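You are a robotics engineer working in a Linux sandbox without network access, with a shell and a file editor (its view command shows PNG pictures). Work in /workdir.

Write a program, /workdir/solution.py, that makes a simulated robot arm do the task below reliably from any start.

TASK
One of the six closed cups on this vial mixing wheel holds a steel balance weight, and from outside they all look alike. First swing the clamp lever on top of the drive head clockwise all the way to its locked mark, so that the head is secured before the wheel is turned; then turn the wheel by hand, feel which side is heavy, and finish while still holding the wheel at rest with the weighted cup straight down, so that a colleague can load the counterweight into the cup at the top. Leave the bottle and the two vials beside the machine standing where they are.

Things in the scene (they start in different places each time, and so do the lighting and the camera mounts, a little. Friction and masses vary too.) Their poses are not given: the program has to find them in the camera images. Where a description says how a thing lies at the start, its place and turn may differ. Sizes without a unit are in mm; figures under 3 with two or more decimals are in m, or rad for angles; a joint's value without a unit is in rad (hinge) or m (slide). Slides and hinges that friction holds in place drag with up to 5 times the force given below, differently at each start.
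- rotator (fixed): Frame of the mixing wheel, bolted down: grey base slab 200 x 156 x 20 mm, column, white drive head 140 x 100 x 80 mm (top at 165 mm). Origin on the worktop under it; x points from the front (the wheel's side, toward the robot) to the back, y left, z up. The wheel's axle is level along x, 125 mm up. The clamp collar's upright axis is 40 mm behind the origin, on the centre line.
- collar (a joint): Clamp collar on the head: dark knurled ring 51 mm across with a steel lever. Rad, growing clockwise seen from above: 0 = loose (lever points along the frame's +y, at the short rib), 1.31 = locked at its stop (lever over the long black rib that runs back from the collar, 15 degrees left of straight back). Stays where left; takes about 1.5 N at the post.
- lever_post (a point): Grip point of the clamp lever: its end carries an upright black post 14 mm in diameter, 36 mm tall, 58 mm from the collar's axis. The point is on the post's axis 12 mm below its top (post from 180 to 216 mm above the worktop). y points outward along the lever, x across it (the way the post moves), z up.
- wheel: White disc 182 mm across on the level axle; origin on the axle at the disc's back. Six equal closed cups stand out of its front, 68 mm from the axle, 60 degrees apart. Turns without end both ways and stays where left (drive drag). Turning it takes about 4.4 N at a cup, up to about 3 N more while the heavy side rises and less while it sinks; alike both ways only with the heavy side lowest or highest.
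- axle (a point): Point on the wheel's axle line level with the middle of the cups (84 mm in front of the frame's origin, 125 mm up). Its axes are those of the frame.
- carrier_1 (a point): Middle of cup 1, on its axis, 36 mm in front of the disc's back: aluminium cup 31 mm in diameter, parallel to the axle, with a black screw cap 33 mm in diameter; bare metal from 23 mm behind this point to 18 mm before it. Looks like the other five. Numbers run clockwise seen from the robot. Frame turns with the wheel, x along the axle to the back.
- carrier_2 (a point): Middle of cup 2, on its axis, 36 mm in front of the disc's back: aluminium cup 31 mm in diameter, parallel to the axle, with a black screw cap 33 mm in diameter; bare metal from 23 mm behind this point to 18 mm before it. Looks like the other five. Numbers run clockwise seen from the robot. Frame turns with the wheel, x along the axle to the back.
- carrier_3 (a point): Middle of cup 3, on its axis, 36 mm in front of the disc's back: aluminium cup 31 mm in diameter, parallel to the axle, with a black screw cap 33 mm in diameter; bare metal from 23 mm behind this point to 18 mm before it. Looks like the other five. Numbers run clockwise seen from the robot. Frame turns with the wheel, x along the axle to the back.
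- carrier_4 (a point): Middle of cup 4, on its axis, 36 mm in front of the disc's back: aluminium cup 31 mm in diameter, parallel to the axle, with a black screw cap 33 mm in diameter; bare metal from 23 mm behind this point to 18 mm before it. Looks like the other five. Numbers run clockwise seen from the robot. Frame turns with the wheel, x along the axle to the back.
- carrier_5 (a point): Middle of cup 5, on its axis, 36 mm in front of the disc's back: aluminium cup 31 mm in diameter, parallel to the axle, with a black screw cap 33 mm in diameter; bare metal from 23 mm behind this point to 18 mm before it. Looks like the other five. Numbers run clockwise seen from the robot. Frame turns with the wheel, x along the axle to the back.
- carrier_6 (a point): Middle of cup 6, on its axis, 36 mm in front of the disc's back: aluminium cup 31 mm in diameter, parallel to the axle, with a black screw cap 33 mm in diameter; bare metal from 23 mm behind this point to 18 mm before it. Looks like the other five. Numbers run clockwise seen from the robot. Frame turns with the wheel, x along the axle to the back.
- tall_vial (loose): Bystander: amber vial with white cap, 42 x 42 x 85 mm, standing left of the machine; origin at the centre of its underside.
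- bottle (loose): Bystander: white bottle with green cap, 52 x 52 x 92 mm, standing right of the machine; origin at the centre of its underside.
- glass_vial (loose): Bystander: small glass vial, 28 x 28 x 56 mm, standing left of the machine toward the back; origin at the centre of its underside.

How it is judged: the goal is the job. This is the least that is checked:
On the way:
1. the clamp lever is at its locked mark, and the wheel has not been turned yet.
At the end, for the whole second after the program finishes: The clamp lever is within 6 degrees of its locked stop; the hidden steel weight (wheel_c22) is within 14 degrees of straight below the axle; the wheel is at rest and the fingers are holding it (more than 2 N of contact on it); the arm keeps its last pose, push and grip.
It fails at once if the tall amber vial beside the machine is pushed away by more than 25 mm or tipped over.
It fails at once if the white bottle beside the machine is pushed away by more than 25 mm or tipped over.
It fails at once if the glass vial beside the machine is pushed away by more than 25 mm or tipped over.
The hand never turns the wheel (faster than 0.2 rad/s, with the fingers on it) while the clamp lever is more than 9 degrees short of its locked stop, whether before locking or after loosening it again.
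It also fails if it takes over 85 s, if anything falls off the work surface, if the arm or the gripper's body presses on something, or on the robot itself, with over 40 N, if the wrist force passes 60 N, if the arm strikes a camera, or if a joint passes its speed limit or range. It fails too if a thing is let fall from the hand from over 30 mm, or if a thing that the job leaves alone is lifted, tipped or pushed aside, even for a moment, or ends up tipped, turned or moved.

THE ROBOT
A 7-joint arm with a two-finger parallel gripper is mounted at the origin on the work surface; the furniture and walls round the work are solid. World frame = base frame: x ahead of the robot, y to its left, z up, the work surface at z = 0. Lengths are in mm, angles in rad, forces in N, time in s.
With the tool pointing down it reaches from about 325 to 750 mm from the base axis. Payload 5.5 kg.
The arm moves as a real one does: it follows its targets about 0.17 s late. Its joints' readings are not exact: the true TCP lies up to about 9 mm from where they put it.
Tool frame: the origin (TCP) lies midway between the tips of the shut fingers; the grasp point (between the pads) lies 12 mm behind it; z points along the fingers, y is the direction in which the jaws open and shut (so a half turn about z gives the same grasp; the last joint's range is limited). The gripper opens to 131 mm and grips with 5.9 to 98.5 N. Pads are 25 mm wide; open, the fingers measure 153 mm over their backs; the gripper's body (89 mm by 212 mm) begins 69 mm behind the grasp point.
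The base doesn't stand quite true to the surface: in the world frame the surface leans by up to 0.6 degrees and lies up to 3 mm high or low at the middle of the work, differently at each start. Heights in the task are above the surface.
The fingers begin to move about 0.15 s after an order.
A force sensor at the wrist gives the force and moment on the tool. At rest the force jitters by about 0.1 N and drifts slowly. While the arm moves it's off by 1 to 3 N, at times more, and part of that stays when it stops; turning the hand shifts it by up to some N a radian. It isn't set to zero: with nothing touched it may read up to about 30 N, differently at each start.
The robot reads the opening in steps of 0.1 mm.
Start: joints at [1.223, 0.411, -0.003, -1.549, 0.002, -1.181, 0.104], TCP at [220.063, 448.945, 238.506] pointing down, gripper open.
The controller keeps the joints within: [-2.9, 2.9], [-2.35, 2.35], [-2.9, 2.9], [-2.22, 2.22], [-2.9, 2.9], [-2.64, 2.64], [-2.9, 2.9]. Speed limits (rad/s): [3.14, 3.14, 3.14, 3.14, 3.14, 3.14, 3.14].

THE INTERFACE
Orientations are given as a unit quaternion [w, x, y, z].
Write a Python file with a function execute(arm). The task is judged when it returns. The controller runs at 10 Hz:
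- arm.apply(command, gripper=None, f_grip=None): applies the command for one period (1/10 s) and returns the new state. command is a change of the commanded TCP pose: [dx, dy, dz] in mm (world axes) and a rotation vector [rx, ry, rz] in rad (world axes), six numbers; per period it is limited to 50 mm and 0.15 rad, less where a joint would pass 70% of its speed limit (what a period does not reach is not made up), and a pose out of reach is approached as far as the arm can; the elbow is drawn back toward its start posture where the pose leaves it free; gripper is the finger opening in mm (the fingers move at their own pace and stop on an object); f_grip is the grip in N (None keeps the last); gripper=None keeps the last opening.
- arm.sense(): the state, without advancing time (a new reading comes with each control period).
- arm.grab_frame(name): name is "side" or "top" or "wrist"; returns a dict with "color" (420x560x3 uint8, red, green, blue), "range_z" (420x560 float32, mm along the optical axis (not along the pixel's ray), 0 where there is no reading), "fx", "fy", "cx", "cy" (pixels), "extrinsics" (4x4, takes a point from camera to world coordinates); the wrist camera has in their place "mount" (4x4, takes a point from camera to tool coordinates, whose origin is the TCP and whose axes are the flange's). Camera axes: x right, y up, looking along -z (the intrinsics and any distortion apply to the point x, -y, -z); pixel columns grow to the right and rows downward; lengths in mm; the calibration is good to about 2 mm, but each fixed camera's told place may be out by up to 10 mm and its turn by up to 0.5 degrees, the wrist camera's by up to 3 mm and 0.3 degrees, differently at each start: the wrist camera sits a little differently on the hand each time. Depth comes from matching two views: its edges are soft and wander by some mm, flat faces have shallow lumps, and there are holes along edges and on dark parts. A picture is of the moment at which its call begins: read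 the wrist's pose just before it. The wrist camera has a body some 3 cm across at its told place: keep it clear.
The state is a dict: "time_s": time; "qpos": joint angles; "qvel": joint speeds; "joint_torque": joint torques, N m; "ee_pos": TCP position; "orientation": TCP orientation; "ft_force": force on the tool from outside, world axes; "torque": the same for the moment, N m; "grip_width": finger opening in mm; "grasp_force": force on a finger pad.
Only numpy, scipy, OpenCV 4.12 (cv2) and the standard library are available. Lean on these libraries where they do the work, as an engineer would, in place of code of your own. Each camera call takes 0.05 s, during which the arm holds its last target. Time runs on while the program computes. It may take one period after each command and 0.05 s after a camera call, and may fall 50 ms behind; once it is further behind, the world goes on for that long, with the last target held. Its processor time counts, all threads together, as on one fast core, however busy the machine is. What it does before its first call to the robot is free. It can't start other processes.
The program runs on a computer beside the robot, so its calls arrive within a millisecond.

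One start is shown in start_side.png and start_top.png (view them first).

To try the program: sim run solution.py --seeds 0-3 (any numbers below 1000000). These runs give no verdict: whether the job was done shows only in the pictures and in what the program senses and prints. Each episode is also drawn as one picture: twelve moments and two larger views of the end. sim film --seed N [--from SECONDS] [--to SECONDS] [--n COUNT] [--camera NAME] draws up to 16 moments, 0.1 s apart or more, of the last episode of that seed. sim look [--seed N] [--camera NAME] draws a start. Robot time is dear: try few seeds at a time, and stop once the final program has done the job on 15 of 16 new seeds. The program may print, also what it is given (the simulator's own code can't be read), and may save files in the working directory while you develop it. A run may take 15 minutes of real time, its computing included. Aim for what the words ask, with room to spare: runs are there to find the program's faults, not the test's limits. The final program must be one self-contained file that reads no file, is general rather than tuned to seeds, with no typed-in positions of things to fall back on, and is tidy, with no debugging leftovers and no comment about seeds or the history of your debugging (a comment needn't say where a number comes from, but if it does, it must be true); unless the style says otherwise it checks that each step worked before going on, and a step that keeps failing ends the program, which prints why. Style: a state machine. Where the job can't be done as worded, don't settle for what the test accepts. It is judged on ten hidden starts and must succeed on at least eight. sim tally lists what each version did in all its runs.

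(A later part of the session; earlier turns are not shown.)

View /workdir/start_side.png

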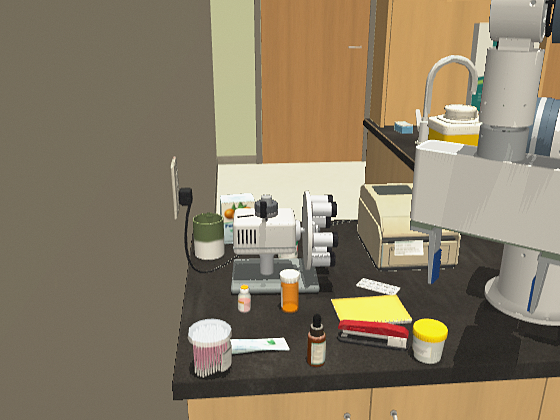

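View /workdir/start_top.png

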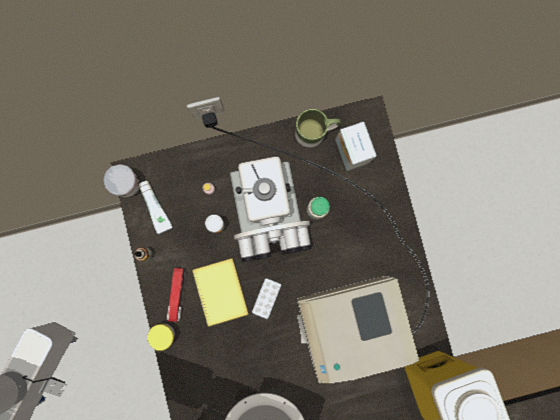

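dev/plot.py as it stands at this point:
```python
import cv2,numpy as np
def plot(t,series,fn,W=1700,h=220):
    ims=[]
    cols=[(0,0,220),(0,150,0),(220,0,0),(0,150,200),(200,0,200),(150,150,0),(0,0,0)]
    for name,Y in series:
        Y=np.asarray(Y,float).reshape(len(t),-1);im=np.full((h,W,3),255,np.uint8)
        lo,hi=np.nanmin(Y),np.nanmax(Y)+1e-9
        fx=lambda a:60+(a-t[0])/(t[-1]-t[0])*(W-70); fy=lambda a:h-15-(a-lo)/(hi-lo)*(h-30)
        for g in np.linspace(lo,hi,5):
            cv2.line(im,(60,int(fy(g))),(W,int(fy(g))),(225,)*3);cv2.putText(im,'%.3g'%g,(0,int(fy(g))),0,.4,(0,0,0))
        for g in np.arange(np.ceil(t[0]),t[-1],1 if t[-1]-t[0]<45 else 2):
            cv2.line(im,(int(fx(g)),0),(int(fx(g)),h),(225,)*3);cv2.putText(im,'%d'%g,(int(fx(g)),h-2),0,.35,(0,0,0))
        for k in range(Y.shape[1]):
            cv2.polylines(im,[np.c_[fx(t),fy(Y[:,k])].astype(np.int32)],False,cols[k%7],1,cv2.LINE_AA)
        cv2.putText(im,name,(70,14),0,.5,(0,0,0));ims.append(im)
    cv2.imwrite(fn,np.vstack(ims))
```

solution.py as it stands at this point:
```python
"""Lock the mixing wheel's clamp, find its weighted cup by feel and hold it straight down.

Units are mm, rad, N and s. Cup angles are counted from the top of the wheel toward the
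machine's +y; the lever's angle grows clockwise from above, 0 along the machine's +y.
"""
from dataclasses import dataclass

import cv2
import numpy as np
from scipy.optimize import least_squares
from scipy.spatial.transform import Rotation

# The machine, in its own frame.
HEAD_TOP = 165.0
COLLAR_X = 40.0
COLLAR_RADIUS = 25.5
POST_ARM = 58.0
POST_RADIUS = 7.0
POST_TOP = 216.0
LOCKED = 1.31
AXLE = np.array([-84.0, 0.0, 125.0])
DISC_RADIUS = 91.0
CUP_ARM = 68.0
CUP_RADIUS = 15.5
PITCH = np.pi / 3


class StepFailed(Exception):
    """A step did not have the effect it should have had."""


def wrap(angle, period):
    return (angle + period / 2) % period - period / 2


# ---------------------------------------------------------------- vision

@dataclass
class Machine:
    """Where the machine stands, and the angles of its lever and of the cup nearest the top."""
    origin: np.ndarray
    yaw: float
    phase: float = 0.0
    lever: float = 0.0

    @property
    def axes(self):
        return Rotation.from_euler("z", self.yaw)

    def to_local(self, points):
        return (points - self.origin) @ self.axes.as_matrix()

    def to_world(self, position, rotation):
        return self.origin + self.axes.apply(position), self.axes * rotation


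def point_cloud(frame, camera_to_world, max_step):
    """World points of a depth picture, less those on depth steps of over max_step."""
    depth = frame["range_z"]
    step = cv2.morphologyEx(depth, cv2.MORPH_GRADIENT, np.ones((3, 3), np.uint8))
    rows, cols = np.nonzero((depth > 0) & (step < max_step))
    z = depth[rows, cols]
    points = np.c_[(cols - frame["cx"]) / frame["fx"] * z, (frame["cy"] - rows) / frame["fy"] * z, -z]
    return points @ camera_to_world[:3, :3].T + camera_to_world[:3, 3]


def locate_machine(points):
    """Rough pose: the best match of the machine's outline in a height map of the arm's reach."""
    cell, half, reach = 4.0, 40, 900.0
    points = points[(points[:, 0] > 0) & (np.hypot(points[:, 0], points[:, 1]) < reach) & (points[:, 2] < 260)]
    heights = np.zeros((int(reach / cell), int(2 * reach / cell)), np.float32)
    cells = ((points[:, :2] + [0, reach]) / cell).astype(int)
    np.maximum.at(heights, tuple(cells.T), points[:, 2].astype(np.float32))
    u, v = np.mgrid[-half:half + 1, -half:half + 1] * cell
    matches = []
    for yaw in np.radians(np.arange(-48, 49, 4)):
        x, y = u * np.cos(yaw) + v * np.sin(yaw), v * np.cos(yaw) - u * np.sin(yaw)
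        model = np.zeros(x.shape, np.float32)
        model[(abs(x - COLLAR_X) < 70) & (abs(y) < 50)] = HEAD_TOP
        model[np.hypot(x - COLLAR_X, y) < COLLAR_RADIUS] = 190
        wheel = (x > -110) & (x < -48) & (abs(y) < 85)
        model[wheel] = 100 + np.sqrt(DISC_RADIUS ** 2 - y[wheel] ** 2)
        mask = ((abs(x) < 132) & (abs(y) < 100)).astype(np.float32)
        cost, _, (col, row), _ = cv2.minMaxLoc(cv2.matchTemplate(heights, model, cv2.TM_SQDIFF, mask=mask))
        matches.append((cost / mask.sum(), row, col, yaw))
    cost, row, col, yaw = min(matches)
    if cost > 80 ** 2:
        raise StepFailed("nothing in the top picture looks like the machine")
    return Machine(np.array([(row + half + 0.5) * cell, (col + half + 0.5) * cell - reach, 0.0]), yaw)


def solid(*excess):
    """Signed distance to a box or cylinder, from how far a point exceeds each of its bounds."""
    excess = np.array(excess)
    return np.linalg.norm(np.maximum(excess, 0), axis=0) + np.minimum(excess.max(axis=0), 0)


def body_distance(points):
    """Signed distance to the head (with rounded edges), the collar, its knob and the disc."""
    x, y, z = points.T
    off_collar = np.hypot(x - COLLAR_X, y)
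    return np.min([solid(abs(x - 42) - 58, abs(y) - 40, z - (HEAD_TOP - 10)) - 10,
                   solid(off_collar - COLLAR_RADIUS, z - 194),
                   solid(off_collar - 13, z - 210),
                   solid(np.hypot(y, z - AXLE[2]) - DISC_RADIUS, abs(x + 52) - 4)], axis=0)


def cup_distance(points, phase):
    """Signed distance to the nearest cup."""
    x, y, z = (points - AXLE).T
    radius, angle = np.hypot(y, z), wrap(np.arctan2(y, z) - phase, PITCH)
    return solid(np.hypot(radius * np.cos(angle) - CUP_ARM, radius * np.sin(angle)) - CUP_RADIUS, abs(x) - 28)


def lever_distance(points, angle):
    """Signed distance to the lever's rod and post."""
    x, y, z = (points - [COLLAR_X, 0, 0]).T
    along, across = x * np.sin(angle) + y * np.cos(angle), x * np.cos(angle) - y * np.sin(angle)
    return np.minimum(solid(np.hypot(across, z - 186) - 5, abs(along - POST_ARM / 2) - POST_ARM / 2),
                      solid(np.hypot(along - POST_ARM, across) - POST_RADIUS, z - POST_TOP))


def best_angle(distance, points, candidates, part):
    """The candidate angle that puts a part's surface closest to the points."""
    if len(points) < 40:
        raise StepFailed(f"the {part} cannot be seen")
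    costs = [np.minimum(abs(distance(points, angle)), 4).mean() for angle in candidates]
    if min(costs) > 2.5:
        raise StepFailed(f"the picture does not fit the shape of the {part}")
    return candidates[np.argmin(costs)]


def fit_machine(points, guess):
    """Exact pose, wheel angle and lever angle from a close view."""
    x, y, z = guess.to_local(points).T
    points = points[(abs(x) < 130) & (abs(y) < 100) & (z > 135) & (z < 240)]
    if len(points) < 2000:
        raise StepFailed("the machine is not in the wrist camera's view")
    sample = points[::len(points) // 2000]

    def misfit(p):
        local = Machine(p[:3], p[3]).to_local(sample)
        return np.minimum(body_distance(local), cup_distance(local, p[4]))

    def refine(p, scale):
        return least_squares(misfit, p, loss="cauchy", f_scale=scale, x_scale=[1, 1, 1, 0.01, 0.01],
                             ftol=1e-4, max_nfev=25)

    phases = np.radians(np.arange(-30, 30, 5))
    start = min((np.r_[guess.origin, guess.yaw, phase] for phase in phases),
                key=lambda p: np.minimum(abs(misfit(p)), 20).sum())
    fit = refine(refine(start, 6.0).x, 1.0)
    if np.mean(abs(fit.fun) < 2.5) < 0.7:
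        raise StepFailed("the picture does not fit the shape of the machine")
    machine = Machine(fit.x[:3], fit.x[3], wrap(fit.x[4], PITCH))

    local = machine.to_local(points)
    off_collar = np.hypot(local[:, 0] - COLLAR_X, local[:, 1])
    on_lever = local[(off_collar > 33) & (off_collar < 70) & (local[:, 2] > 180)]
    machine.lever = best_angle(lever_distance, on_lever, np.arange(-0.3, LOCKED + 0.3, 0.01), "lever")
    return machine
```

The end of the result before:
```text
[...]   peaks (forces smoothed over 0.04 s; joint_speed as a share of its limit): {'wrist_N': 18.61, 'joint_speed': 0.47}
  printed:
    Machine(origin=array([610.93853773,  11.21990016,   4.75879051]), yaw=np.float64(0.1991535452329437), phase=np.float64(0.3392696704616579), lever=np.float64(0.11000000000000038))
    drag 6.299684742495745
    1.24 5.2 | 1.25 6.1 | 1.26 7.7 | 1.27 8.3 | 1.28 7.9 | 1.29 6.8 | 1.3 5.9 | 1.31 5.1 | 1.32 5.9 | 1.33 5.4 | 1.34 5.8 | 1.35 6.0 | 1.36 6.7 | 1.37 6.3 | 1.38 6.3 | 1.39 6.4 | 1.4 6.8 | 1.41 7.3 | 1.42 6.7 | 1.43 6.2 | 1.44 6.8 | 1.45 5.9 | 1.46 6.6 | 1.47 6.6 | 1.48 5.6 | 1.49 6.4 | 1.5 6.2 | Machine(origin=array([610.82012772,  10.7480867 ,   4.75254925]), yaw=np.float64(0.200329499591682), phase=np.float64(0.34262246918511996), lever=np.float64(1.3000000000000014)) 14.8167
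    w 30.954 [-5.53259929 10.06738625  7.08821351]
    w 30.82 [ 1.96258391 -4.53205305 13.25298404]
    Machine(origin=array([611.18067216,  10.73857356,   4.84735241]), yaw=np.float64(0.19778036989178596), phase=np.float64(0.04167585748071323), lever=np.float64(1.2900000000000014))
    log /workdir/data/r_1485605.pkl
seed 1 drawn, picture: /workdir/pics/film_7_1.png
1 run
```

```bash
cd /workdir; cat > dev/p.py <<'E'
import pickle,sys,numpy as np
from plot import plot
from scipy.spatial.transform import Rotation as Rot
d=pickle.load(open(sys.argv[1],'rb'));L=[l[0] for l in d['log']];g=lambda k:np.array([s[k] for s in L])
t=g('time_s');R=Rot.from_euler('z',-d['res']['yaw']);P=R.apply(g('ee_pos')-d['res']['origin'])
C=np.cumsum([l[1][:3] for l in d['log']],0);C=R.apply(C);i=np.searchsorted(t,4.2);C+=P[i]-C[i]
F=g('ft_force');M=g('torque');F=R.apply(F-F[i]);M=R.apply(M-M[i])
Q=R*Rot.from_quat(g('orientation'),scalar_first=True)
Ft=Q.inv().apply(F)
k=(t>float(sys.argv[2]))&(t<float(sys.argv[3]))
Cd=np.c_[[np.interp(t-.17,t,C[:,j]) for j in range(3)]].T
plot(t[k],[('y',np.c_[P[k,1],C[k,1]]),('err',(P-Cd)[k]),('F tool',Ft[k]),('M',M[k]),('w',g('grip_width')[k].clip(0,60)),('gf',g('grasp_force')[k])],'pics/a.png',h=260)
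E
python3 dev/p.py data/r_1485605.pkl 4 42
```

View /workdir/pics/a.png

```bash
cd /workdir; sim film --seed 1 --from 6 --to 13.5 --n 8 --camera wrist;sim film --seed 1 --from 6 --to 19 --n 12 --camera side
```

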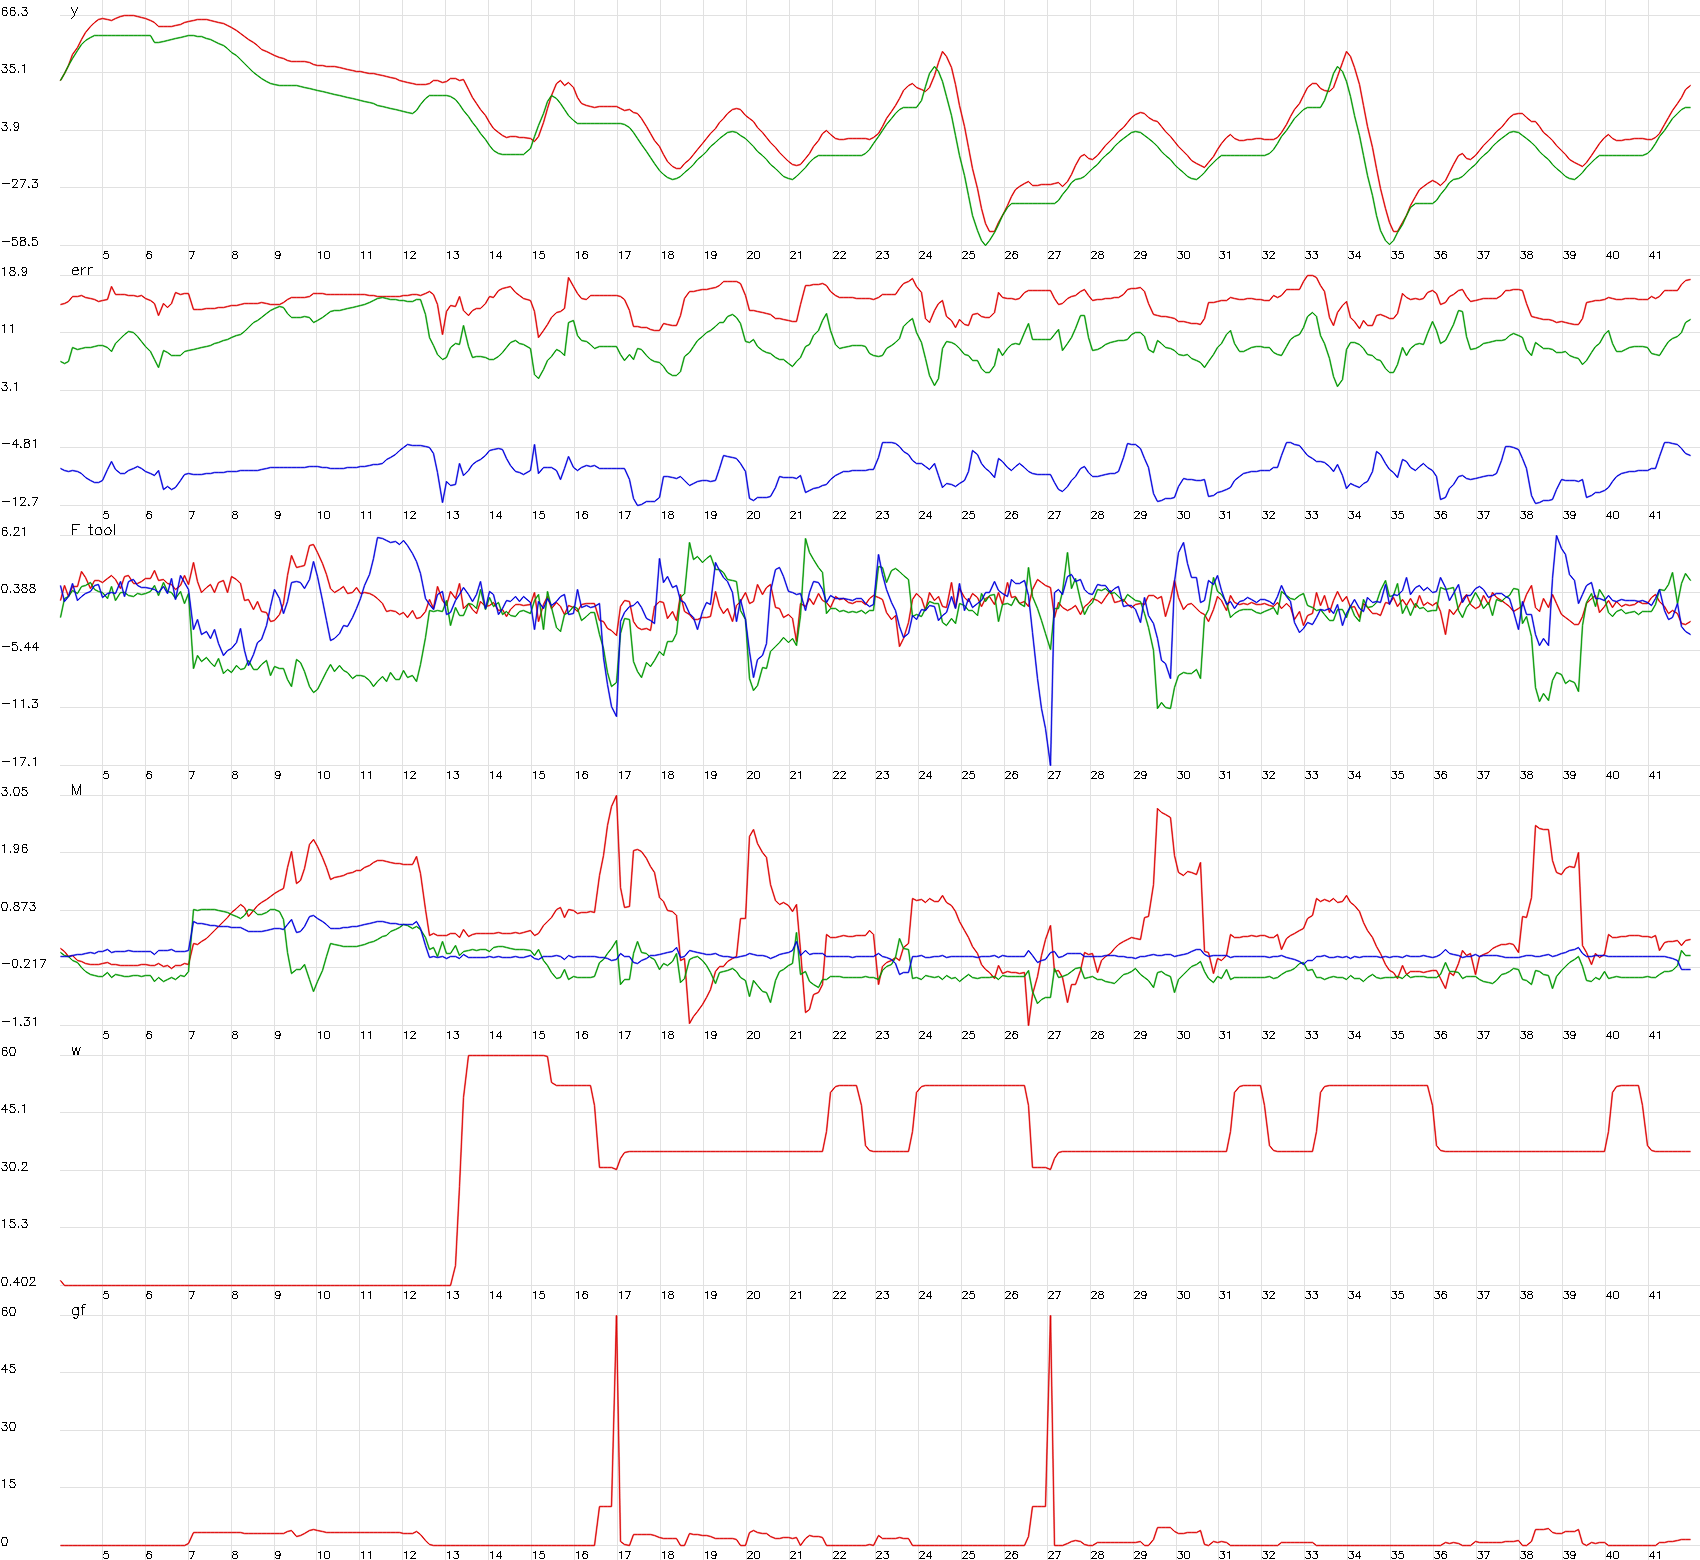

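```text
picture: /workdir/pics/part_0_1.png
picture: /workdir/pics/part_1_1.png
```

View /workdir/pics/part_0_1.png

View /workdir/pics/part_1_1.png

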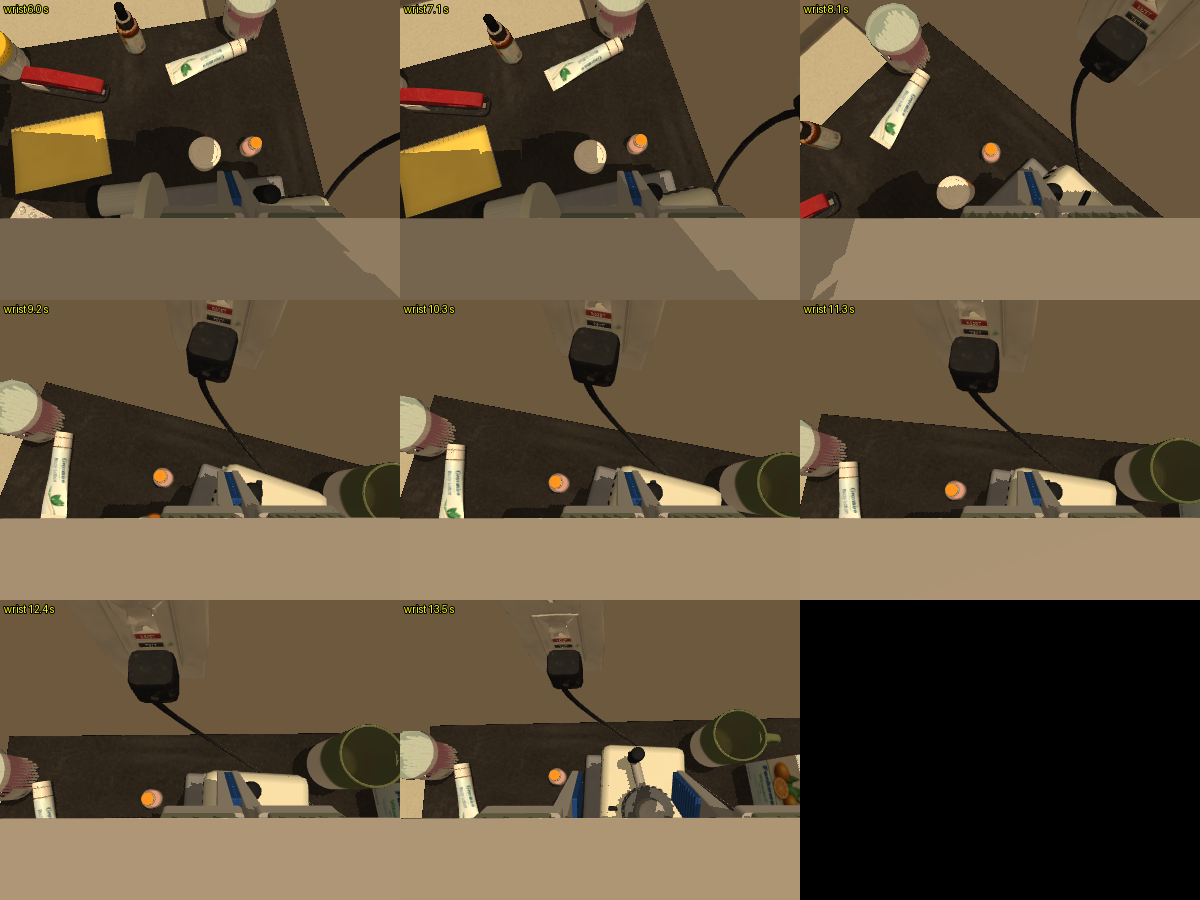

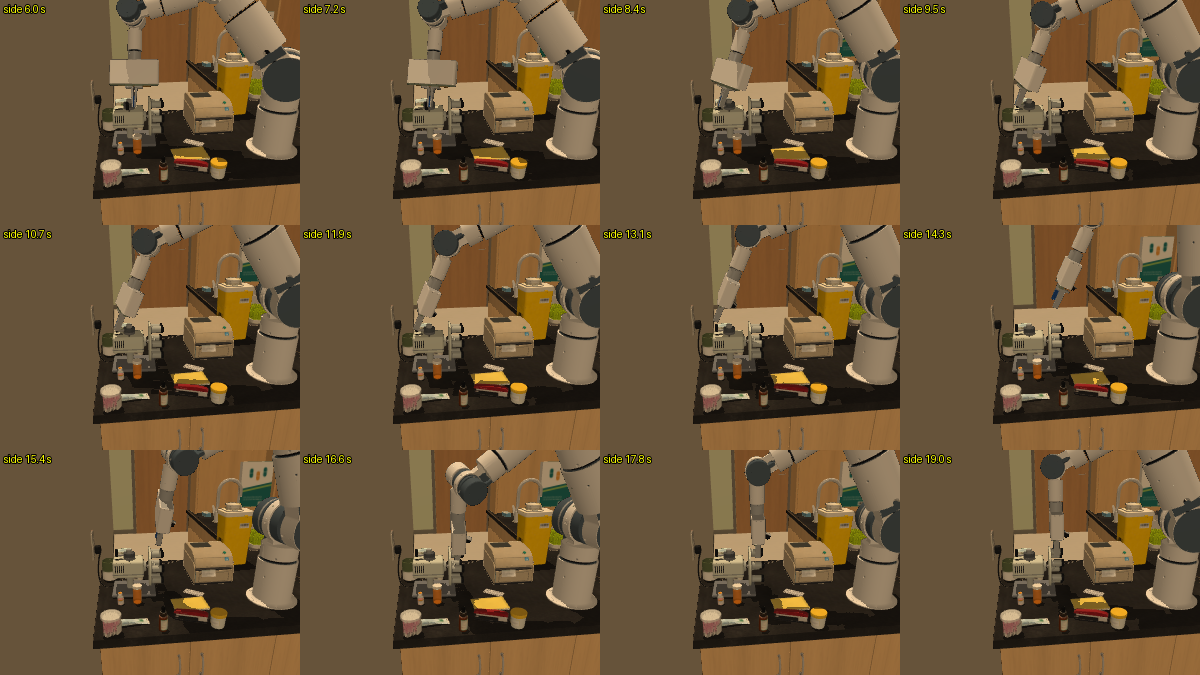

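```bash
cd /workdir; cat > dev/q.py <<'E'
import pickle,sys,numpy as np
from scipy.spatial.transform import Rotation as Rot
np.set_printoptions(precision=2,suppress=True,linewidth=200)
d=pickle.load(open(sys.argv[1],'rb'));L=[l[0] for l in d['log']];g=lambda k:np.array([s[k] for s in L])
t=g('time_s');R=Rot.from_euler('z',-d['res']['yaw']);P=R.apply(g('ee_pos')-d['res']['origin'])
Q=R*Rot.from_quat(g('orientation'),scalar_first=True)
C=P+Q.apply([0,0,-16])-[-84,0,125];a=np.arctan2(C[:,1],C[:,2]);rad=np.hypot(C[:,1],C[:,2]);gf=g('grasp_force')
for n,(t0,t1) in enumerate(d['res']['marks']):
    i=np.searchsorted(t,t1-.01);f0=g('ft_force')[i-2:i+1].mean(0)
    F=R.apply(g('ft_force')-f0);Ft=Q.inv().apply(F)
    out=[]
    for sg,k in((1,np.arange(i-40,i-26)),(-1,np.arange(i-26,i-12))):
        tau=-Ft[k,1]+(-sg)*15.5/68*(-Ft[k,2])*(-1)
        con=C[k]+Q[k].apply([0,sg*15.5,0]);tau=-(con[:,2]*F[k,1]-con[:,1]*F[k,2])/68
        if n in(0,1,2): print(' a',a[k],'\n r',rad[k],'\n tau',tau,'\n N',2*gf[k],'\n Fz',Ft[k,2],'\n Fx',C[k,0])
        w=abs(a[k])<.15;out+=[np.mean(tau[w]),np.std(tau[w]),2*gf[k][w].mean()]
    print(n,np.array(out),'g',(out[0]+out[3])/2,'D',(out[0]-out[3])/2,'gfg',(out[2]-out[5])/2,f0)
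E
python3 dev/q.py data/r_1485605.pkl
```

```text
 a [-0.31 -0.27 -0.24 -0.19 -0.13 -0.07 -0.02  0.04  0.09  0.14  0.18  0.23  0.27  0.28] 
 r [67.84 66.66 65.76 65.85 65.94 65.99 65.99 66.   66.16 68.02 69.85 69.97 70.01 69.8 ] 
 tau [1.35 1.6  6.26 4.56 4.64 4.55 5.17 5.37 4.87 4.8  4.54 3.65 3.34 2.68] 
 N [0.   0.   5.82 5.57 5.4  5.1  4.79 4.47 3.53 3.38 3.47 3.33 3.32 2.96] 
 Fz [-0.5  -0.7  -1.72 -2.05 -3.27 -1.35 -0.37 -0.46  3.81  3.07  2.49  2.13  0.99 -1.88] 
 Fx [-3.71 -1.33 -0.41 -0.3  -0.21 -0.11 -0.02  0.06  0.13  0.36  0.85  0.88  0.89  0.89]
 a [ 0.28  0.23  0.22  0.18  0.12  0.06  0.01 -0.04 -0.1  -0.14 -0.19 -0.24 -0.28 -0.29] 
 r [68.98 67.25 63.55 63.4  63.66 63.67 63.69 63.9  65.35 66.96 66.97 67.19 67.34 67.15] 
 tau [-0.1  -0.53 -5.23 -5.7  -5.77 -4.19 -4.47 -3.88 -3.97 -3.64 -2.99 -3.21 -2.76 -3.44] 
 N [0.   0.   6.71 7.35 6.68 6.17 6.05 4.44 3.58 3.45 3.76 3.8  3.53 4.04] 
 Fz [ 0.31 -1.67 -4.95 -7.67 -5.95 -5.61 -4.39  0.79  2.95  3.07  2.12  0.56  0.32  0.13] 
 Fx [ 0.58 -0.97 -2.9  -2.93 -3.05 -3.19 -3.31 -3.44 -4.06 -4.08 -4.2  -4.34 -4.43 -4.4 ]
0 [ 4.9   0.29  4.44 -4.32  0.7   5.06] g 0.2898600809484493 D 4.611145926832192 gfg -0.311016570776701 [ 0.89 -9.58 -4.22]
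 a [-0.2  -0.23 -0.23 -0.19 -0.14 -0.08 -0.04  0.01  0.06  0.1   0.15  0.19  0.23  0.25] 
 r [67.24 67.13 66.98 66.93 66.95 66.97 67.02 67.05 67.31 69.17 71.1  71.15 71.11 70.69] 
 tau [-0.29  0.44  0.87  2.45  2.38  2.57  1.9   2.01  1.71  0.79  1.47  1.2   0.8   0.32] 
 N [0.03 0.   0.   1.32 1.41 1.35 1.29 1.23 1.14 1.09 1.21 1.28 1.43 1.59] 
 Fz [ 0.69  0.32  0.18  1.3   1.29  1.32  0.66  1.1   1.41 -0.54 -0.41 -0.31 -0.72 -1.97] 
 Fx [-0.06 -0.87 -1.61 -1.54 -1.43 -1.34 -1.28 -1.24 -1.25 -0.87 -0.16 -0.13 -0.1   0.04]
 a [ 0.25  0.22  0.19  0.18  0.12  0.07  0.02 -0.04 -0.09 -0.14 -0.18 -0.23 -0.27 -0.29] 
 r [69.16 67.53 64.04 63.17 63.33 63.52 63.57 63.82 65.39 66.56 66.54 66.75 66.88 66.93] 
 tau [-0.62 -1.58 -3.45 -8.41 -7.34 -7.83 -7.64 -7.62 -7.23 -7.2  -6.92 -6.57 -6.15 -6.71] 
 N [0.   0.   2.74 9.21 9.28 9.28 9.27 7.04 6.09 6.03 6.51 6.61 6.61 7.48] 
 Fz [ 0.52 -1.35 -2.17 -3.71 -5.99 -6.4  -8.    1.8   4.65  5.62  3.4   1.94  1.91 -0.65] 
 Fx [-0.43 -2.04 -3.49 -3.56 -3.65 -3.76 -3.86 -3.99 -4.38 -4.44 -4.56 -4.69 -4.8  -4.86]
1 [ 1.83  0.55  1.25 -7.48  0.23  7.83] g -2.821468399262364 D 4.654222346527452 gfg -3.292800882565124 [ 0.66 -9.76 -4.21]
 a [-0.19 -0.23 -0.23 -0.19 -0.14 -0.08 -0.04  0.01  0.06  0.1   0.15  0.19  0.23  0.24] 
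 r [65.97 66.26 66.55 66.62 66.63 66.65 66.69 66.71 66.99 68.85 70.74 70.78 70.75 70.44] 
 tau [-0.51  0.63  1.1   2.26  1.64  0.71  1.08 -0.11  1.5   1.28  1.65  1.8   2.2   1.7 ] 
 N [0.   0.   0.   2.07 1.05 1.11 1.19 1.25 1.28 1.35 1.57 1.77 2.   2.54] 
 Fz [-0.61  0.05  0.14  0.92  1.17  0.98  0.27  0.53  0.76  0.86  0.59  0.51 -0.76 -2.61] 
 Fx [-0.06 -1.09 -1.69 -1.55 -1.46 -1.37 -1.31 -1.28 -1.31 -0.98 -0.31 -0.28 -0.27 -0.19]
 a [ 0.25  0.21  0.19  0.18  0.12  0.07  0.02 -0.03 -0.09 -0.13 -0.18 -0.23 -0.26 -0.28] 
 r [69.09 67.43 63.66 62.89 63.02 63.18 63.21 63.41 65.01 66.39 66.35 66.53 66.65 66.68] 
 tau [-1.32 -0.32 -2.09 -6.34 -7.45 -6.87 -7.34 -6.81 -7.   -7.06 -7.78 -7.14 -7.2  -7.7 ] 
 N [0.   0.   1.71 7.94 8.09 8.28 8.44 6.67 6.14 6.19 6.79 7.12 7.27 8.25] 
 Fz [ 0.26 -1.09 -1.09 -3.2  -4.36 -3.76 -4.49  2.16  6.51  5.08  4.36  2.33  1.61 -0.78] 
 Fx [-0.36 -2.01 -3.77 -3.85 -3.95 -4.05 -4.15 -4.27 -4.55 -4.5  -4.62 -4.75 -4.85 -4.92]
2 [ 1.11  0.59  1.26 -7.09  0.23  7.3 ] g -2.9895071506673223 D 4.09680091467649 gfg -3.0216205891753947 [ 0.54 -9.53 -4.14]
3 [ 4.28  0.45  3.68 -4.19  0.73  3.91] g 0.04516504960395418 D 4.235018827323183 gfg -0.11392196108187957 [ 0.79 -9.85 -4.11]
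4 [ 7.47  0.4   7.02 -0.73  0.47  1.44] g 3.370070647372636 D 4.100237815532751 gfg 2.791354302316904 [ 0.49 -9.52 -4.01]
5 [ 7.53  0.29  7.89 -1.02  0.47  1.72] g 3.2539438714025604 D 4.276591047312334 gfg 3.0868254005908966 [ 0.43 -9.66 -4.22]
```

```bash
cd /workdir; cp dev/vision.txt solution.py; python3 - <<'E'
s=open('solution.py').read()
s=s.replace('''from dataclasses import dataclass
''','''from collections import Counter
from dataclasses import dataclass
''')
s=s.replace('''Units are mm,''','''The cups are handled from above, loosely caged between the fingers, one sixth of a turn at a
time. With a cup at the top the wheel is rocked both ways: the drive's drag changes sign with
the direction and the weight's pull does not, so the mean of the two pushes is the imbalance.
The wheel is then stepped on, heavy side downward, until the readings single out the lowest cup.

Units are mm,''')
a=s.index('def best_angle');b=s.index('def fit_machine')
s=s[:a]+'''def lever_angle(local):
    """The lever angle that best fits the points (in the machine's frame) round the collar."""
    off_collar = np.hypot(local[:, 0] - COLLAR_X, local[:, 1])
    points = local[(off_collar > 33) & (off_collar < 70) & (local[:, 2] > 180)]
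    if len(points) < 40:
        raise StepFailed("the lever cannot be seen")
    angles = np.arange(-0.3, LOCKED + 0.3, 0.01)
    costs = [np.minimum(abs(lever_distance(points, angle)), 4).mean() for angle in angles]
    if min(costs) > 2.5:
        raise StepFailed("the picture does not fit the shape of the lever")
    return angles[np.argmin(costs)]


'''+s[b:]
a=s.index('\n    local = machine.to_local(points)\n    off_collar')
s=s[:a]+'''    machine.lever = lever_angle(machine.to_local(points))
    return machine


# ---------------------------------------------------------------- motion

PERIOD = 0.1
FINGER_THICKNESS = 11.0
CUP_DEPTH = 16.0        # how far the fingertips reach past a cup's axis
CUP_LIFT = 48.0         # drawn back this far, the fingertips pass over the cups
WIDE, CLEAR, CAGE = 131.0, 54.0, 35.0    # openings: out of view, clear of a cup, loosely round it
STIFF_GRIP, HOLD_GRIP = 60.0, 10.0
FREE_LIMIT, WORK_LIMIT = 15.0, 45.0      # force that stops a move in the open, and one in contact
DOWN = Rotation.from_euler("x", np.pi)
LEAN_BACK = Rotation.from_euler("y", -0.42) * DOWN


def orientation_of(state):
    return Rotation.from_quat(state["orientation"], scalar_first=True)


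class Hand:
    """Smooth, force-guarded moves of the TCP. A pose is (position, Rotation) in the world."""

    def __init__(self, arm):
        self.arm = arm
        self.state = arm.sense()
        self.order = {}
        self.anchor()

    def anchor(self):
        """At rest and touching nothing: take the measured pose and force as the references."""
        self.position, self.rotation = self.state["ee_pos"], orientation_of(self.state)
        self.free_force = self.state["ft_force"]

    def fingers(self, opening, grip=STIFF_GRIP):
        """Order an opening, which goes out with the next step."""
        self.order = {"gripper": opening, "f_grip": grip}

    def step(self, pose, limit):
        position, rotation = pose
        command = np.r_[position - self.position, (rotation * self.rotation.inv()).as_rotvec()]
        self.state = self.arm.apply(command, **self.order)
        self.position, self.rotation = pose
        force = np.linalg.norm(self.state["ft_force"] - self.free_force)
        if force > limit:
            raise StepFailed(f"the hand met {force:.0f} N")
        return self.state

    def wait(self, seconds, limit=WORK_LIMIT):
        return [self.step((self.position, self.rotation), limit) for _ in range(round(seconds / PERIOD))]

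    def follow(self, path, start, end, seconds, limit=FREE_LIMIT):
        """Go along path(s) from s = start to s = end; returns the states on the way."""
        speed = np.ones(max(round(seconds / PERIOD), 4))
        ramp = len(speed) // 4
        speed[:ramp] = speed[:-ramp - 1:-1] = np.arange(1, ramp + 1) / (ramp + 1)
        return [self.step(path(start + (end - start) * s), limit) for s in np.cumsum(speed) / speed.sum()]

    def move(self, pose, speed=150.0, limit=FREE_LIMIT):
        """Go straight to a pose at about the given mean speed."""
        position, rotation = self.position, self.rotation
        shift, turn = pose[0] - position, (pose[1] * rotation.inv()).as_rotvec()
        seconds = max(np.linalg.norm(shift) / speed, np.linalg.norm(turn) / 0.8)
        self.follow(lambda s: (position + s * shift, Rotation.from_rotvec(s * turn) * rotation), 0, 1, seconds, limit)

    def withdraw(self, distance, limit=WORK_LIMIT):
        """Draw back along the fingers."""
        self.move((self.position - self.rotation.apply([0, 0, distance]), self.rotation), 90, limit)

    def resting_force(self):
        return np.mean([state["ft_force"] for state in self.wait(0.4)], axis=0)

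    def look(self):
        """Point cloud from the wrist camera."""
        state = self.arm.sense()
        frame = self.arm.grab_frame("wrist")
        tool = np.eye(4)
        tool[:3, :3], tool[:3, 3] = orientation_of(state).as_matrix(), state["ee_pos"]
        return point_cloud(frame, tool @ frame["mount"], 8.0)


def survey_pose(machine):
    """The wrist camera sees the cups and the lever's whole swing from here."""
    return machine.to_world([AXLE[0], 0, 305], LEAN_BACK)


def lever_pose(machine, angle, gap=0.0, lift=0.0):
    """The back of the shut fingers `gap` behind the post. The hand leans over the collar,
    which keeps its body and camera away from whatever is behind the machine."""
    swing = Rotation.from_euler("z", np.pi / 2 - angle)
    offset = [POST_ARM + 4, POST_RADIUS + FINGER_THICKNESS + gap, POST_TOP - 22 + lift]
    return machine.to_world([COLLAR_X, 0, 0] + swing.apply(offset), swing * LEAN_BACK)


def cup_pose(machine, angle, lift=0.0, skew=0.0):
    """The fingers astride the cup at this angle, pointing at the axle unless skewed upright."""
    lean = Rotation.from_euler("x", skew - angle)
    cup = AXLE + CUP_ARM * np.array([0, np.sin(angle), np.cos(angle)])
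    return machine.to_world(cup + lean.apply([0, 0, lift - CUP_DEPTH]), lean * DOWN)


# ---------------------------------------------------------------- touch

def lever_push(machine, state, zero):
    """Force with which the fingers' back pushes the post."""
    return (zero - state["ft_force"]) @ orientation_of(state).apply([0, 1, 0])


def hand_angle(machine, state):
    """Angle on the wheel of the point between the pads."""
    _, y, z = machine.to_local(state["ee_pos"] - orientation_of(state).apply([0, 0, CUP_DEPTH])) - AXLE
    return np.arctan2(y, z)


def cup_push(machine, state, zero):
    """The hand's torque on the wheel, as a force at a cup toward larger angles."""
    _, y, z = machine.axes.inv().apply(zero - state["ft_force"])
    angle = hand_angle(machine, state)
    along, outward = y * np.cos(angle) - z * np.sin(angle), y * np.sin(angle) + z * np.cos(angle)
    # The pad touches the side of the cup, so its friction along the spoke has a lever arm too.
    return along + np.sign(along) * outward * CUP_RADIUS / CUP_ARM


def sweep_push(machine, states, zero):
    """Typical push of one rocking sweep while the cup passes the top."""
    pushes = [cup_push(machine, state, zero) for state in states if abs(hand_angle(machine, state)) < 0.16]
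    if len(pushes) < 4:
        raise StepFailed("the wheel did not follow the hand")
    return np.median(pushes)


def heavy_cup(readings):
    """Which cup is heavy, from (sixths turned, imbalance) pairs.

    Returns that cup's place before any turning, in sixths from the top, and whether it explains
    the readings well and clearly better than any other cup does."""
    turned, imbalance = np.array(readings).T
    errors = []
    for place in range(6):
        shape = -np.sin((place + turned) * PITCH)
        weight = np.clip(shape @ imbalance / max(shape @ shape, 1e-6), 1.5, 5.0)
        errors.append(np.sum((imbalance - weight * shape) ** 2))
    best, second = np.argsort(errors)[:2]
    return int(best), errors[second] > 2 * errors[best] + 2.0 and errors[best] < len(readings)


# ---------------------------------------------------------------- the job

ROCK = 0.28             # half the angle through which the wheel is rocked
LOCK_TOLERANCE = 0.05
WHEEL_TOLERANCE = 0.08
MAX_TRIES = 3
TIME_LIMIT = 78.0       # no step starts after this


class Job:
    """State machine: each state is a method that checks its own result and returns the next.

    locate -> survey -> lock -> survey -> take -> weigh -> (step_on -> take -> weigh ...)
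    -> centre -> survey -> hold. A failed step leads through recover back to survey.
    """

    def __init__(self, arm):
        self.hand = Hand(arm)
        self.machine = None
        self.lock_tries = 0
        self.cup = 0.0          # angle of the cup in the fingers, or about to be
        self.direction = 1      # way of the next sixth of a turn
        self.forget_wheel()

    def forget_wheel(self):
        self.readings = []
        self.turned = 0
        self.heavy_is_down = False

    def run(self):
        failures = Counter()
        state = self.locate
        while state:
            name = state.__name__
            if self.hand.state["time_s"] > TIME_LIMIT:
                print(f"stopped before {name}: out of time")
                return
            try:
                state = state()
            except StepFailed as why:
                failures[name] += 1
                if failures[name] == MAX_TRIES or state == self.recover:
                    print(f"stopped: {name} keeps failing: {why}")
                    return
                print(f"{name} failed: {why}")
                state = self.recover if self.machine else self.locate
        print("done: lever locked, wheel held with the weighted cup down")

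    def locate(self):
        """Find the machine roughly in the top camera's picture and rise above it."""
        frame = self.hand.arm.grab_frame("top")
        self.machine = locate_machine(point_cloud(frame, frame["extrinsics"], np.inf))
        self.hand.withdraw(70, FREE_LIMIT)
        return self.survey

    def survey(self):
        """Measure machine, lever and wheel from close by, and choose what is left to do."""
        hand = self.hand
        hand.fingers(WIDE)
        hand.move(survey_pose(self.machine), 220)
        hand.wait(0.6)
        hand.anchor()
        self.machine = machine = fit_machine(hand.look(), self.machine)
        print(f"{hand.state['time_s']:.0f} s: lever {np.degrees(LOCKED - machine.lever):.0f} deg short of locked, "
              f"top cup at {np.degrees(machine.phase):.0f} deg")
        if machine.lever < LOCKED - LOCK_TOLERANCE:
            return self.lock
        if self.heavy_is_down and abs(machine.phase) < WHEEL_TOLERANCE:
            return self.hold
        if abs(machine.phase) > PITCH / 3:
            self.forget_wheel()
        self.cup = machine.phase
        hand.fingers(CLEAR)
        hand.move(cup_pose(machine, self.cup, CUP_LIFT))
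        return self.take

    def lock(self):
        """Push the lever round with the back of the shut fingers until its stop is felt."""
        hand, machine = self.hand, self.machine
        self.lock_tries += 1
        if self.lock_tries > MAX_TRIES:
            raise StepFailed("the lever stays short of its mark")
        start, end = machine.lever - 8 / POST_ARM, LOCKED - 0.04
        hand.fingers(0)
        hand.move(lever_pose(machine, start, lift=50))
        hand.move(lever_pose(machine, start), 60)
        hand.wait(0.2)
        zero = hand.resting_force()
        swing = hand.follow(lambda a: lever_pose(machine, a), start, end, (end - start) / 0.4, WORK_LIMIT)
        drag = np.median([lever_push(state, zero) for state in swing[len(swing) // 2:]])
        at_stop = False
        for gap in np.arange(0, -28, -0.8):
            at_stop = lever_push(hand.step(lever_pose(machine, end, gap), WORK_LIMIT), zero) > max(drag, 2) + 6
            if at_stop:
                break
        hand.move(lever_pose(machine, end, 8), 50, WORK_LIMIT)
        if not at_stop:
            raise StepFailed("the lever's stop was not felt")
        hand.move(lever_pose(machine, end, 8, 50), 90)
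        return self.survey

    def take(self):
        """Lower the fingers astride the cup below them and close them loosely round it."""
        self.hand.move(cup_pose(self.machine, self.cup), 60)
        self.cage()
        if self.heavy_is_down:
            return self.centre
        return self.weigh

    def weigh(self):
        """Rock the cup across the top both ways, and judge from all readings where the weight is."""
        hand, machine = self.hand, self.machine
        way = 1 if self.cup > 0 else -1
        self.turn(way * ROCK)
        sweeps = {-way: self.turn(-way * ROCK), way: self.turn(way * ROCK)}
        self.turn(0.0)
        self.release()
        zero = hand.resting_force()
        forward, backward = (sweep_push(machine, sweeps[sign], zero) for sign in (1, -1))
        imbalance, drag = (forward + backward) / 2, (forward - backward) / 2
        print(f"{hand.state['time_s']:.0f} s: turned {self.turned} sixths, "
              f"imbalance {imbalance:+.1f} N, drag {drag:.1f} N")
        if drag < 1.0:
            raise StepFailed("no cup was felt between the fingers")
        self.readings.append((self.turned, imbalance))
        place, sure = heavy_cup(self.readings)
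        sixths_to_go = (3 - place - self.turned) % 6
        if sure and sixths_to_go == 0:
            self.heavy_is_down = True
            hand.withdraw(CUP_LIFT, FREE_LIMIT)
            return self.survey
        self.direction = 1 if sixths_to_go <= 3 else -1
        return self.step_on

    def step_on(self):
        """Carry the top cup half a pitch aside and move over the one that follows it."""
        hand, machine = self.hand, self.machine
        left_at = self.direction * PITCH / 2
        self.cage()
        self.turn(left_at)
        self.release()
        hand.withdraw(CUP_LIFT, FREE_LIMIT)
        self.cup = -left_at
        self.turned += self.direction
        hand.follow(lambda a: cup_pose(machine, a, CUP_LIFT), left_at, self.cup, 1.4)
        return self.take

    def centre(self):
        """Bring the top cup, and so the weighted one, onto the vertical."""
        self.turn(0.0)
        self.release()
        self.hand.withdraw(CUP_LIFT, FREE_LIMIT)
        return self.survey

    def hold(self):
        """Grip the cup next to the top one, which leaves the top one free for loading."""
        hand, machine = self.hand, self.machine
        hand.fingers(CLEAR)
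        hand.move(cup_pose(machine, PITCH, CUP_LIFT + 20, PITCH / 2))
        hand.move(cup_pose(machine, PITCH, skew=PITCH / 2), 60)
        hand.wait(1.2)
        self.cage()
        hand.fingers(0, HOLD_GRIP)
        state = hand.wait(1.5)[-1]
        if abs(state["grip_width"] - 2 * CUP_RADIUS) > 3 or state["grasp_force"] < HOLD_GRIP / 2:
            raise StepFailed("the fingers did not close on the cup")
        if abs(hand_angle(machine, state) - PITCH) > WHEEL_TOLERANCE:
            raise StepFailed("the held cup is off its place")
        return None

    def recover(self):
        """Back away from the machine; the wheel may have moved unseen, so it is weighed afresh."""
        hand = self.hand
        if hand.state["grip_width"] > CUP_RADIUS:
            hand.fingers(CLEAR)
            hand.wait(0.3, np.inf)
        hand.withdraw(60, np.inf)
        self.forget_wheel()
        return self.survey

    def cage(self):
        self.hand.fingers(CAGE)
        if abs(self.hand.wait(0.4)[-1]["grip_width"] - CAGE) > 3:
            raise StepFailed("something keeps the fingers from closing round the cup")

    def release(self):
        self.hand.fingers(CLEAR)
        if self.hand.wait(0.4)[-1]["grasp_force"] > 0.5:
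            raise StepFailed("the opened fingers still touch the wheel")

    def turn(self, target):
        """Turn the caged cup to an angle, pressing on if the drag makes the arm lag behind."""
        hand, machine = self.hand, self.machine
        way = np.sign(target - self.cup)
        seconds = abs(target - self.cup) / 0.37
        states = hand.follow(lambda a: cup_pose(machine, a), self.cup, target, seconds, WORK_LIMIT)
        for extra in np.arange(0, 0.3, 0.015):
            states.append(hand.step(cup_pose(machine, target + way * extra), WORK_LIMIT))
            if way * (target - hand_angle(machine, states[-1])) < 0.03:
                self.cup = target + way * extra
                return states
        raise StepFailed("the wheel does not turn")


def execute(arm):
    Job(arm).run()
'''
s=s.replace("def lever_push(machine, state, zero)","def lever_push(state, zero)")
open('solution.py','w').write(s)
w=open('dev/wrap.txt').read().replace("res=_ex(r)","j=Job(r);j.run();res=dict(origin=j.machine.origin,yaw=j.machine.yaw);print(j.machine)")
open('dev/wrap.txt','w').write(w)
E
cat solution.py dev/wrap.txt > dev/logged.py; sim run dev/logged.py --seeds 2-4
```

```text
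seed 2: ran (52.01 s, 0.11 s of it while the program computed)
  peaks (forces smoothed over 0.04 s; joint_speed as a share of its limit): {'wrist_N': 12.84, 'joint_speed': 0.53}
  printed:
    4 s: lever 64 deg short of locked, top cup at 2 deg
    14 s: lever -0 deg short of locked, top cup at 2 deg
    22 s: turned 0 sixths, imbalance +2.8 N, drag 4.4 N
    33 s: turned -1 sixths, imbalance +2.6 N, drag 4.7 N
    44 s: turned -2 sixths, imbalance +0.1 N, drag 4.7 N
    46 s: lever 1 deg short of locked, top cup at 3 deg
    done: lever locked, wheel held with the weighted cup down
    Machine(origin=array([601.01038167, -61.21340684,   4.52858476]), yaw=np.float64(-0.17848099947665205), phase=np.float64(0.045400001073863105), lever=np.float64(1.3000000000000014))
    log /workdir/data/r_388718.pkl
seed 3: ran (63.91 s, 0.11 s of it while the program computed)
  peaks (forces smoothed over 0.04 s; joint_speed as a share of its limit): {'wrist_N': 13.37, 'joint_speed': 0.49}
  printed:
    4 s: lever 73 deg short of locked, top cup at 18 deg
    15 s: lever -0 deg short of locked, top cup at 18 deg
    23 s: turned 0 sixths, imbalance +0.1 N, drag 5.2 N
    34 s: turned 1 sixths, imbalance -2.5 N, drag 4.6 N
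    45 s: turned 2 sixths, imbalance -2.7 N, drag 4.5 N
    56 s: turned 3 sixths, imbalance -0.0 N, drag 4.3 N
    57 s: lever 1 deg short of locked, top cup at -0 deg
    done: lever locked, wheel held with the weighted cup down
    Machine(origin=array([574.56309201, -55.2429551 ,   5.29252608]), yaw=np.float64(0.04948425280455849), phase=np.float64(-0.004194038750624851), lever=np.float64(1.3000000000000014))
    log /workdir/data/r_4714601.pkl
seed 4: ran (52.2 s, 0.1 s of it while the program computed)
  peaks (forces smoothed over 0.04 s; joint_speed as a share of its limit): {'wrist_N': 13.6, 'joint_speed': 0.61}
  printed:
    4 s: lever 63 deg short of locked, top cup at -29 deg
    14 s: lever -1 deg short of locked, top cup at -29 deg
    22 s: turned 0 sixths, imbalance -2.7 N, drag 4.7 N
    33 s: turned 1 sixths, imbalance -3.1 N, drag 4.5 N
    44 s: turned 2 sixths, imbalance -0.3 N, drag 4.6 N
    46 s: lever -0 deg short of locked, top cup at 3 deg
    done: lever locked, wheel held with the weighted cup down
    Machine(origin=array([572.00714993, -58.15360306,   7.05555226]), yaw=np.float64(-0.17932958731793683), phase=np.float64(0.058051028475616606), lever=np.float64(1.3100000000000014))
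    log /workdir/data/r_11747034.pkl
seed 2 drawn, picture: /workdir/pics/film_10_2.png
seed 3 drawn, picture: /workdir/pics/film_10_3.png
seed 4 drawn, picture: /workdir/pics/film_10_4.png
3 run
```

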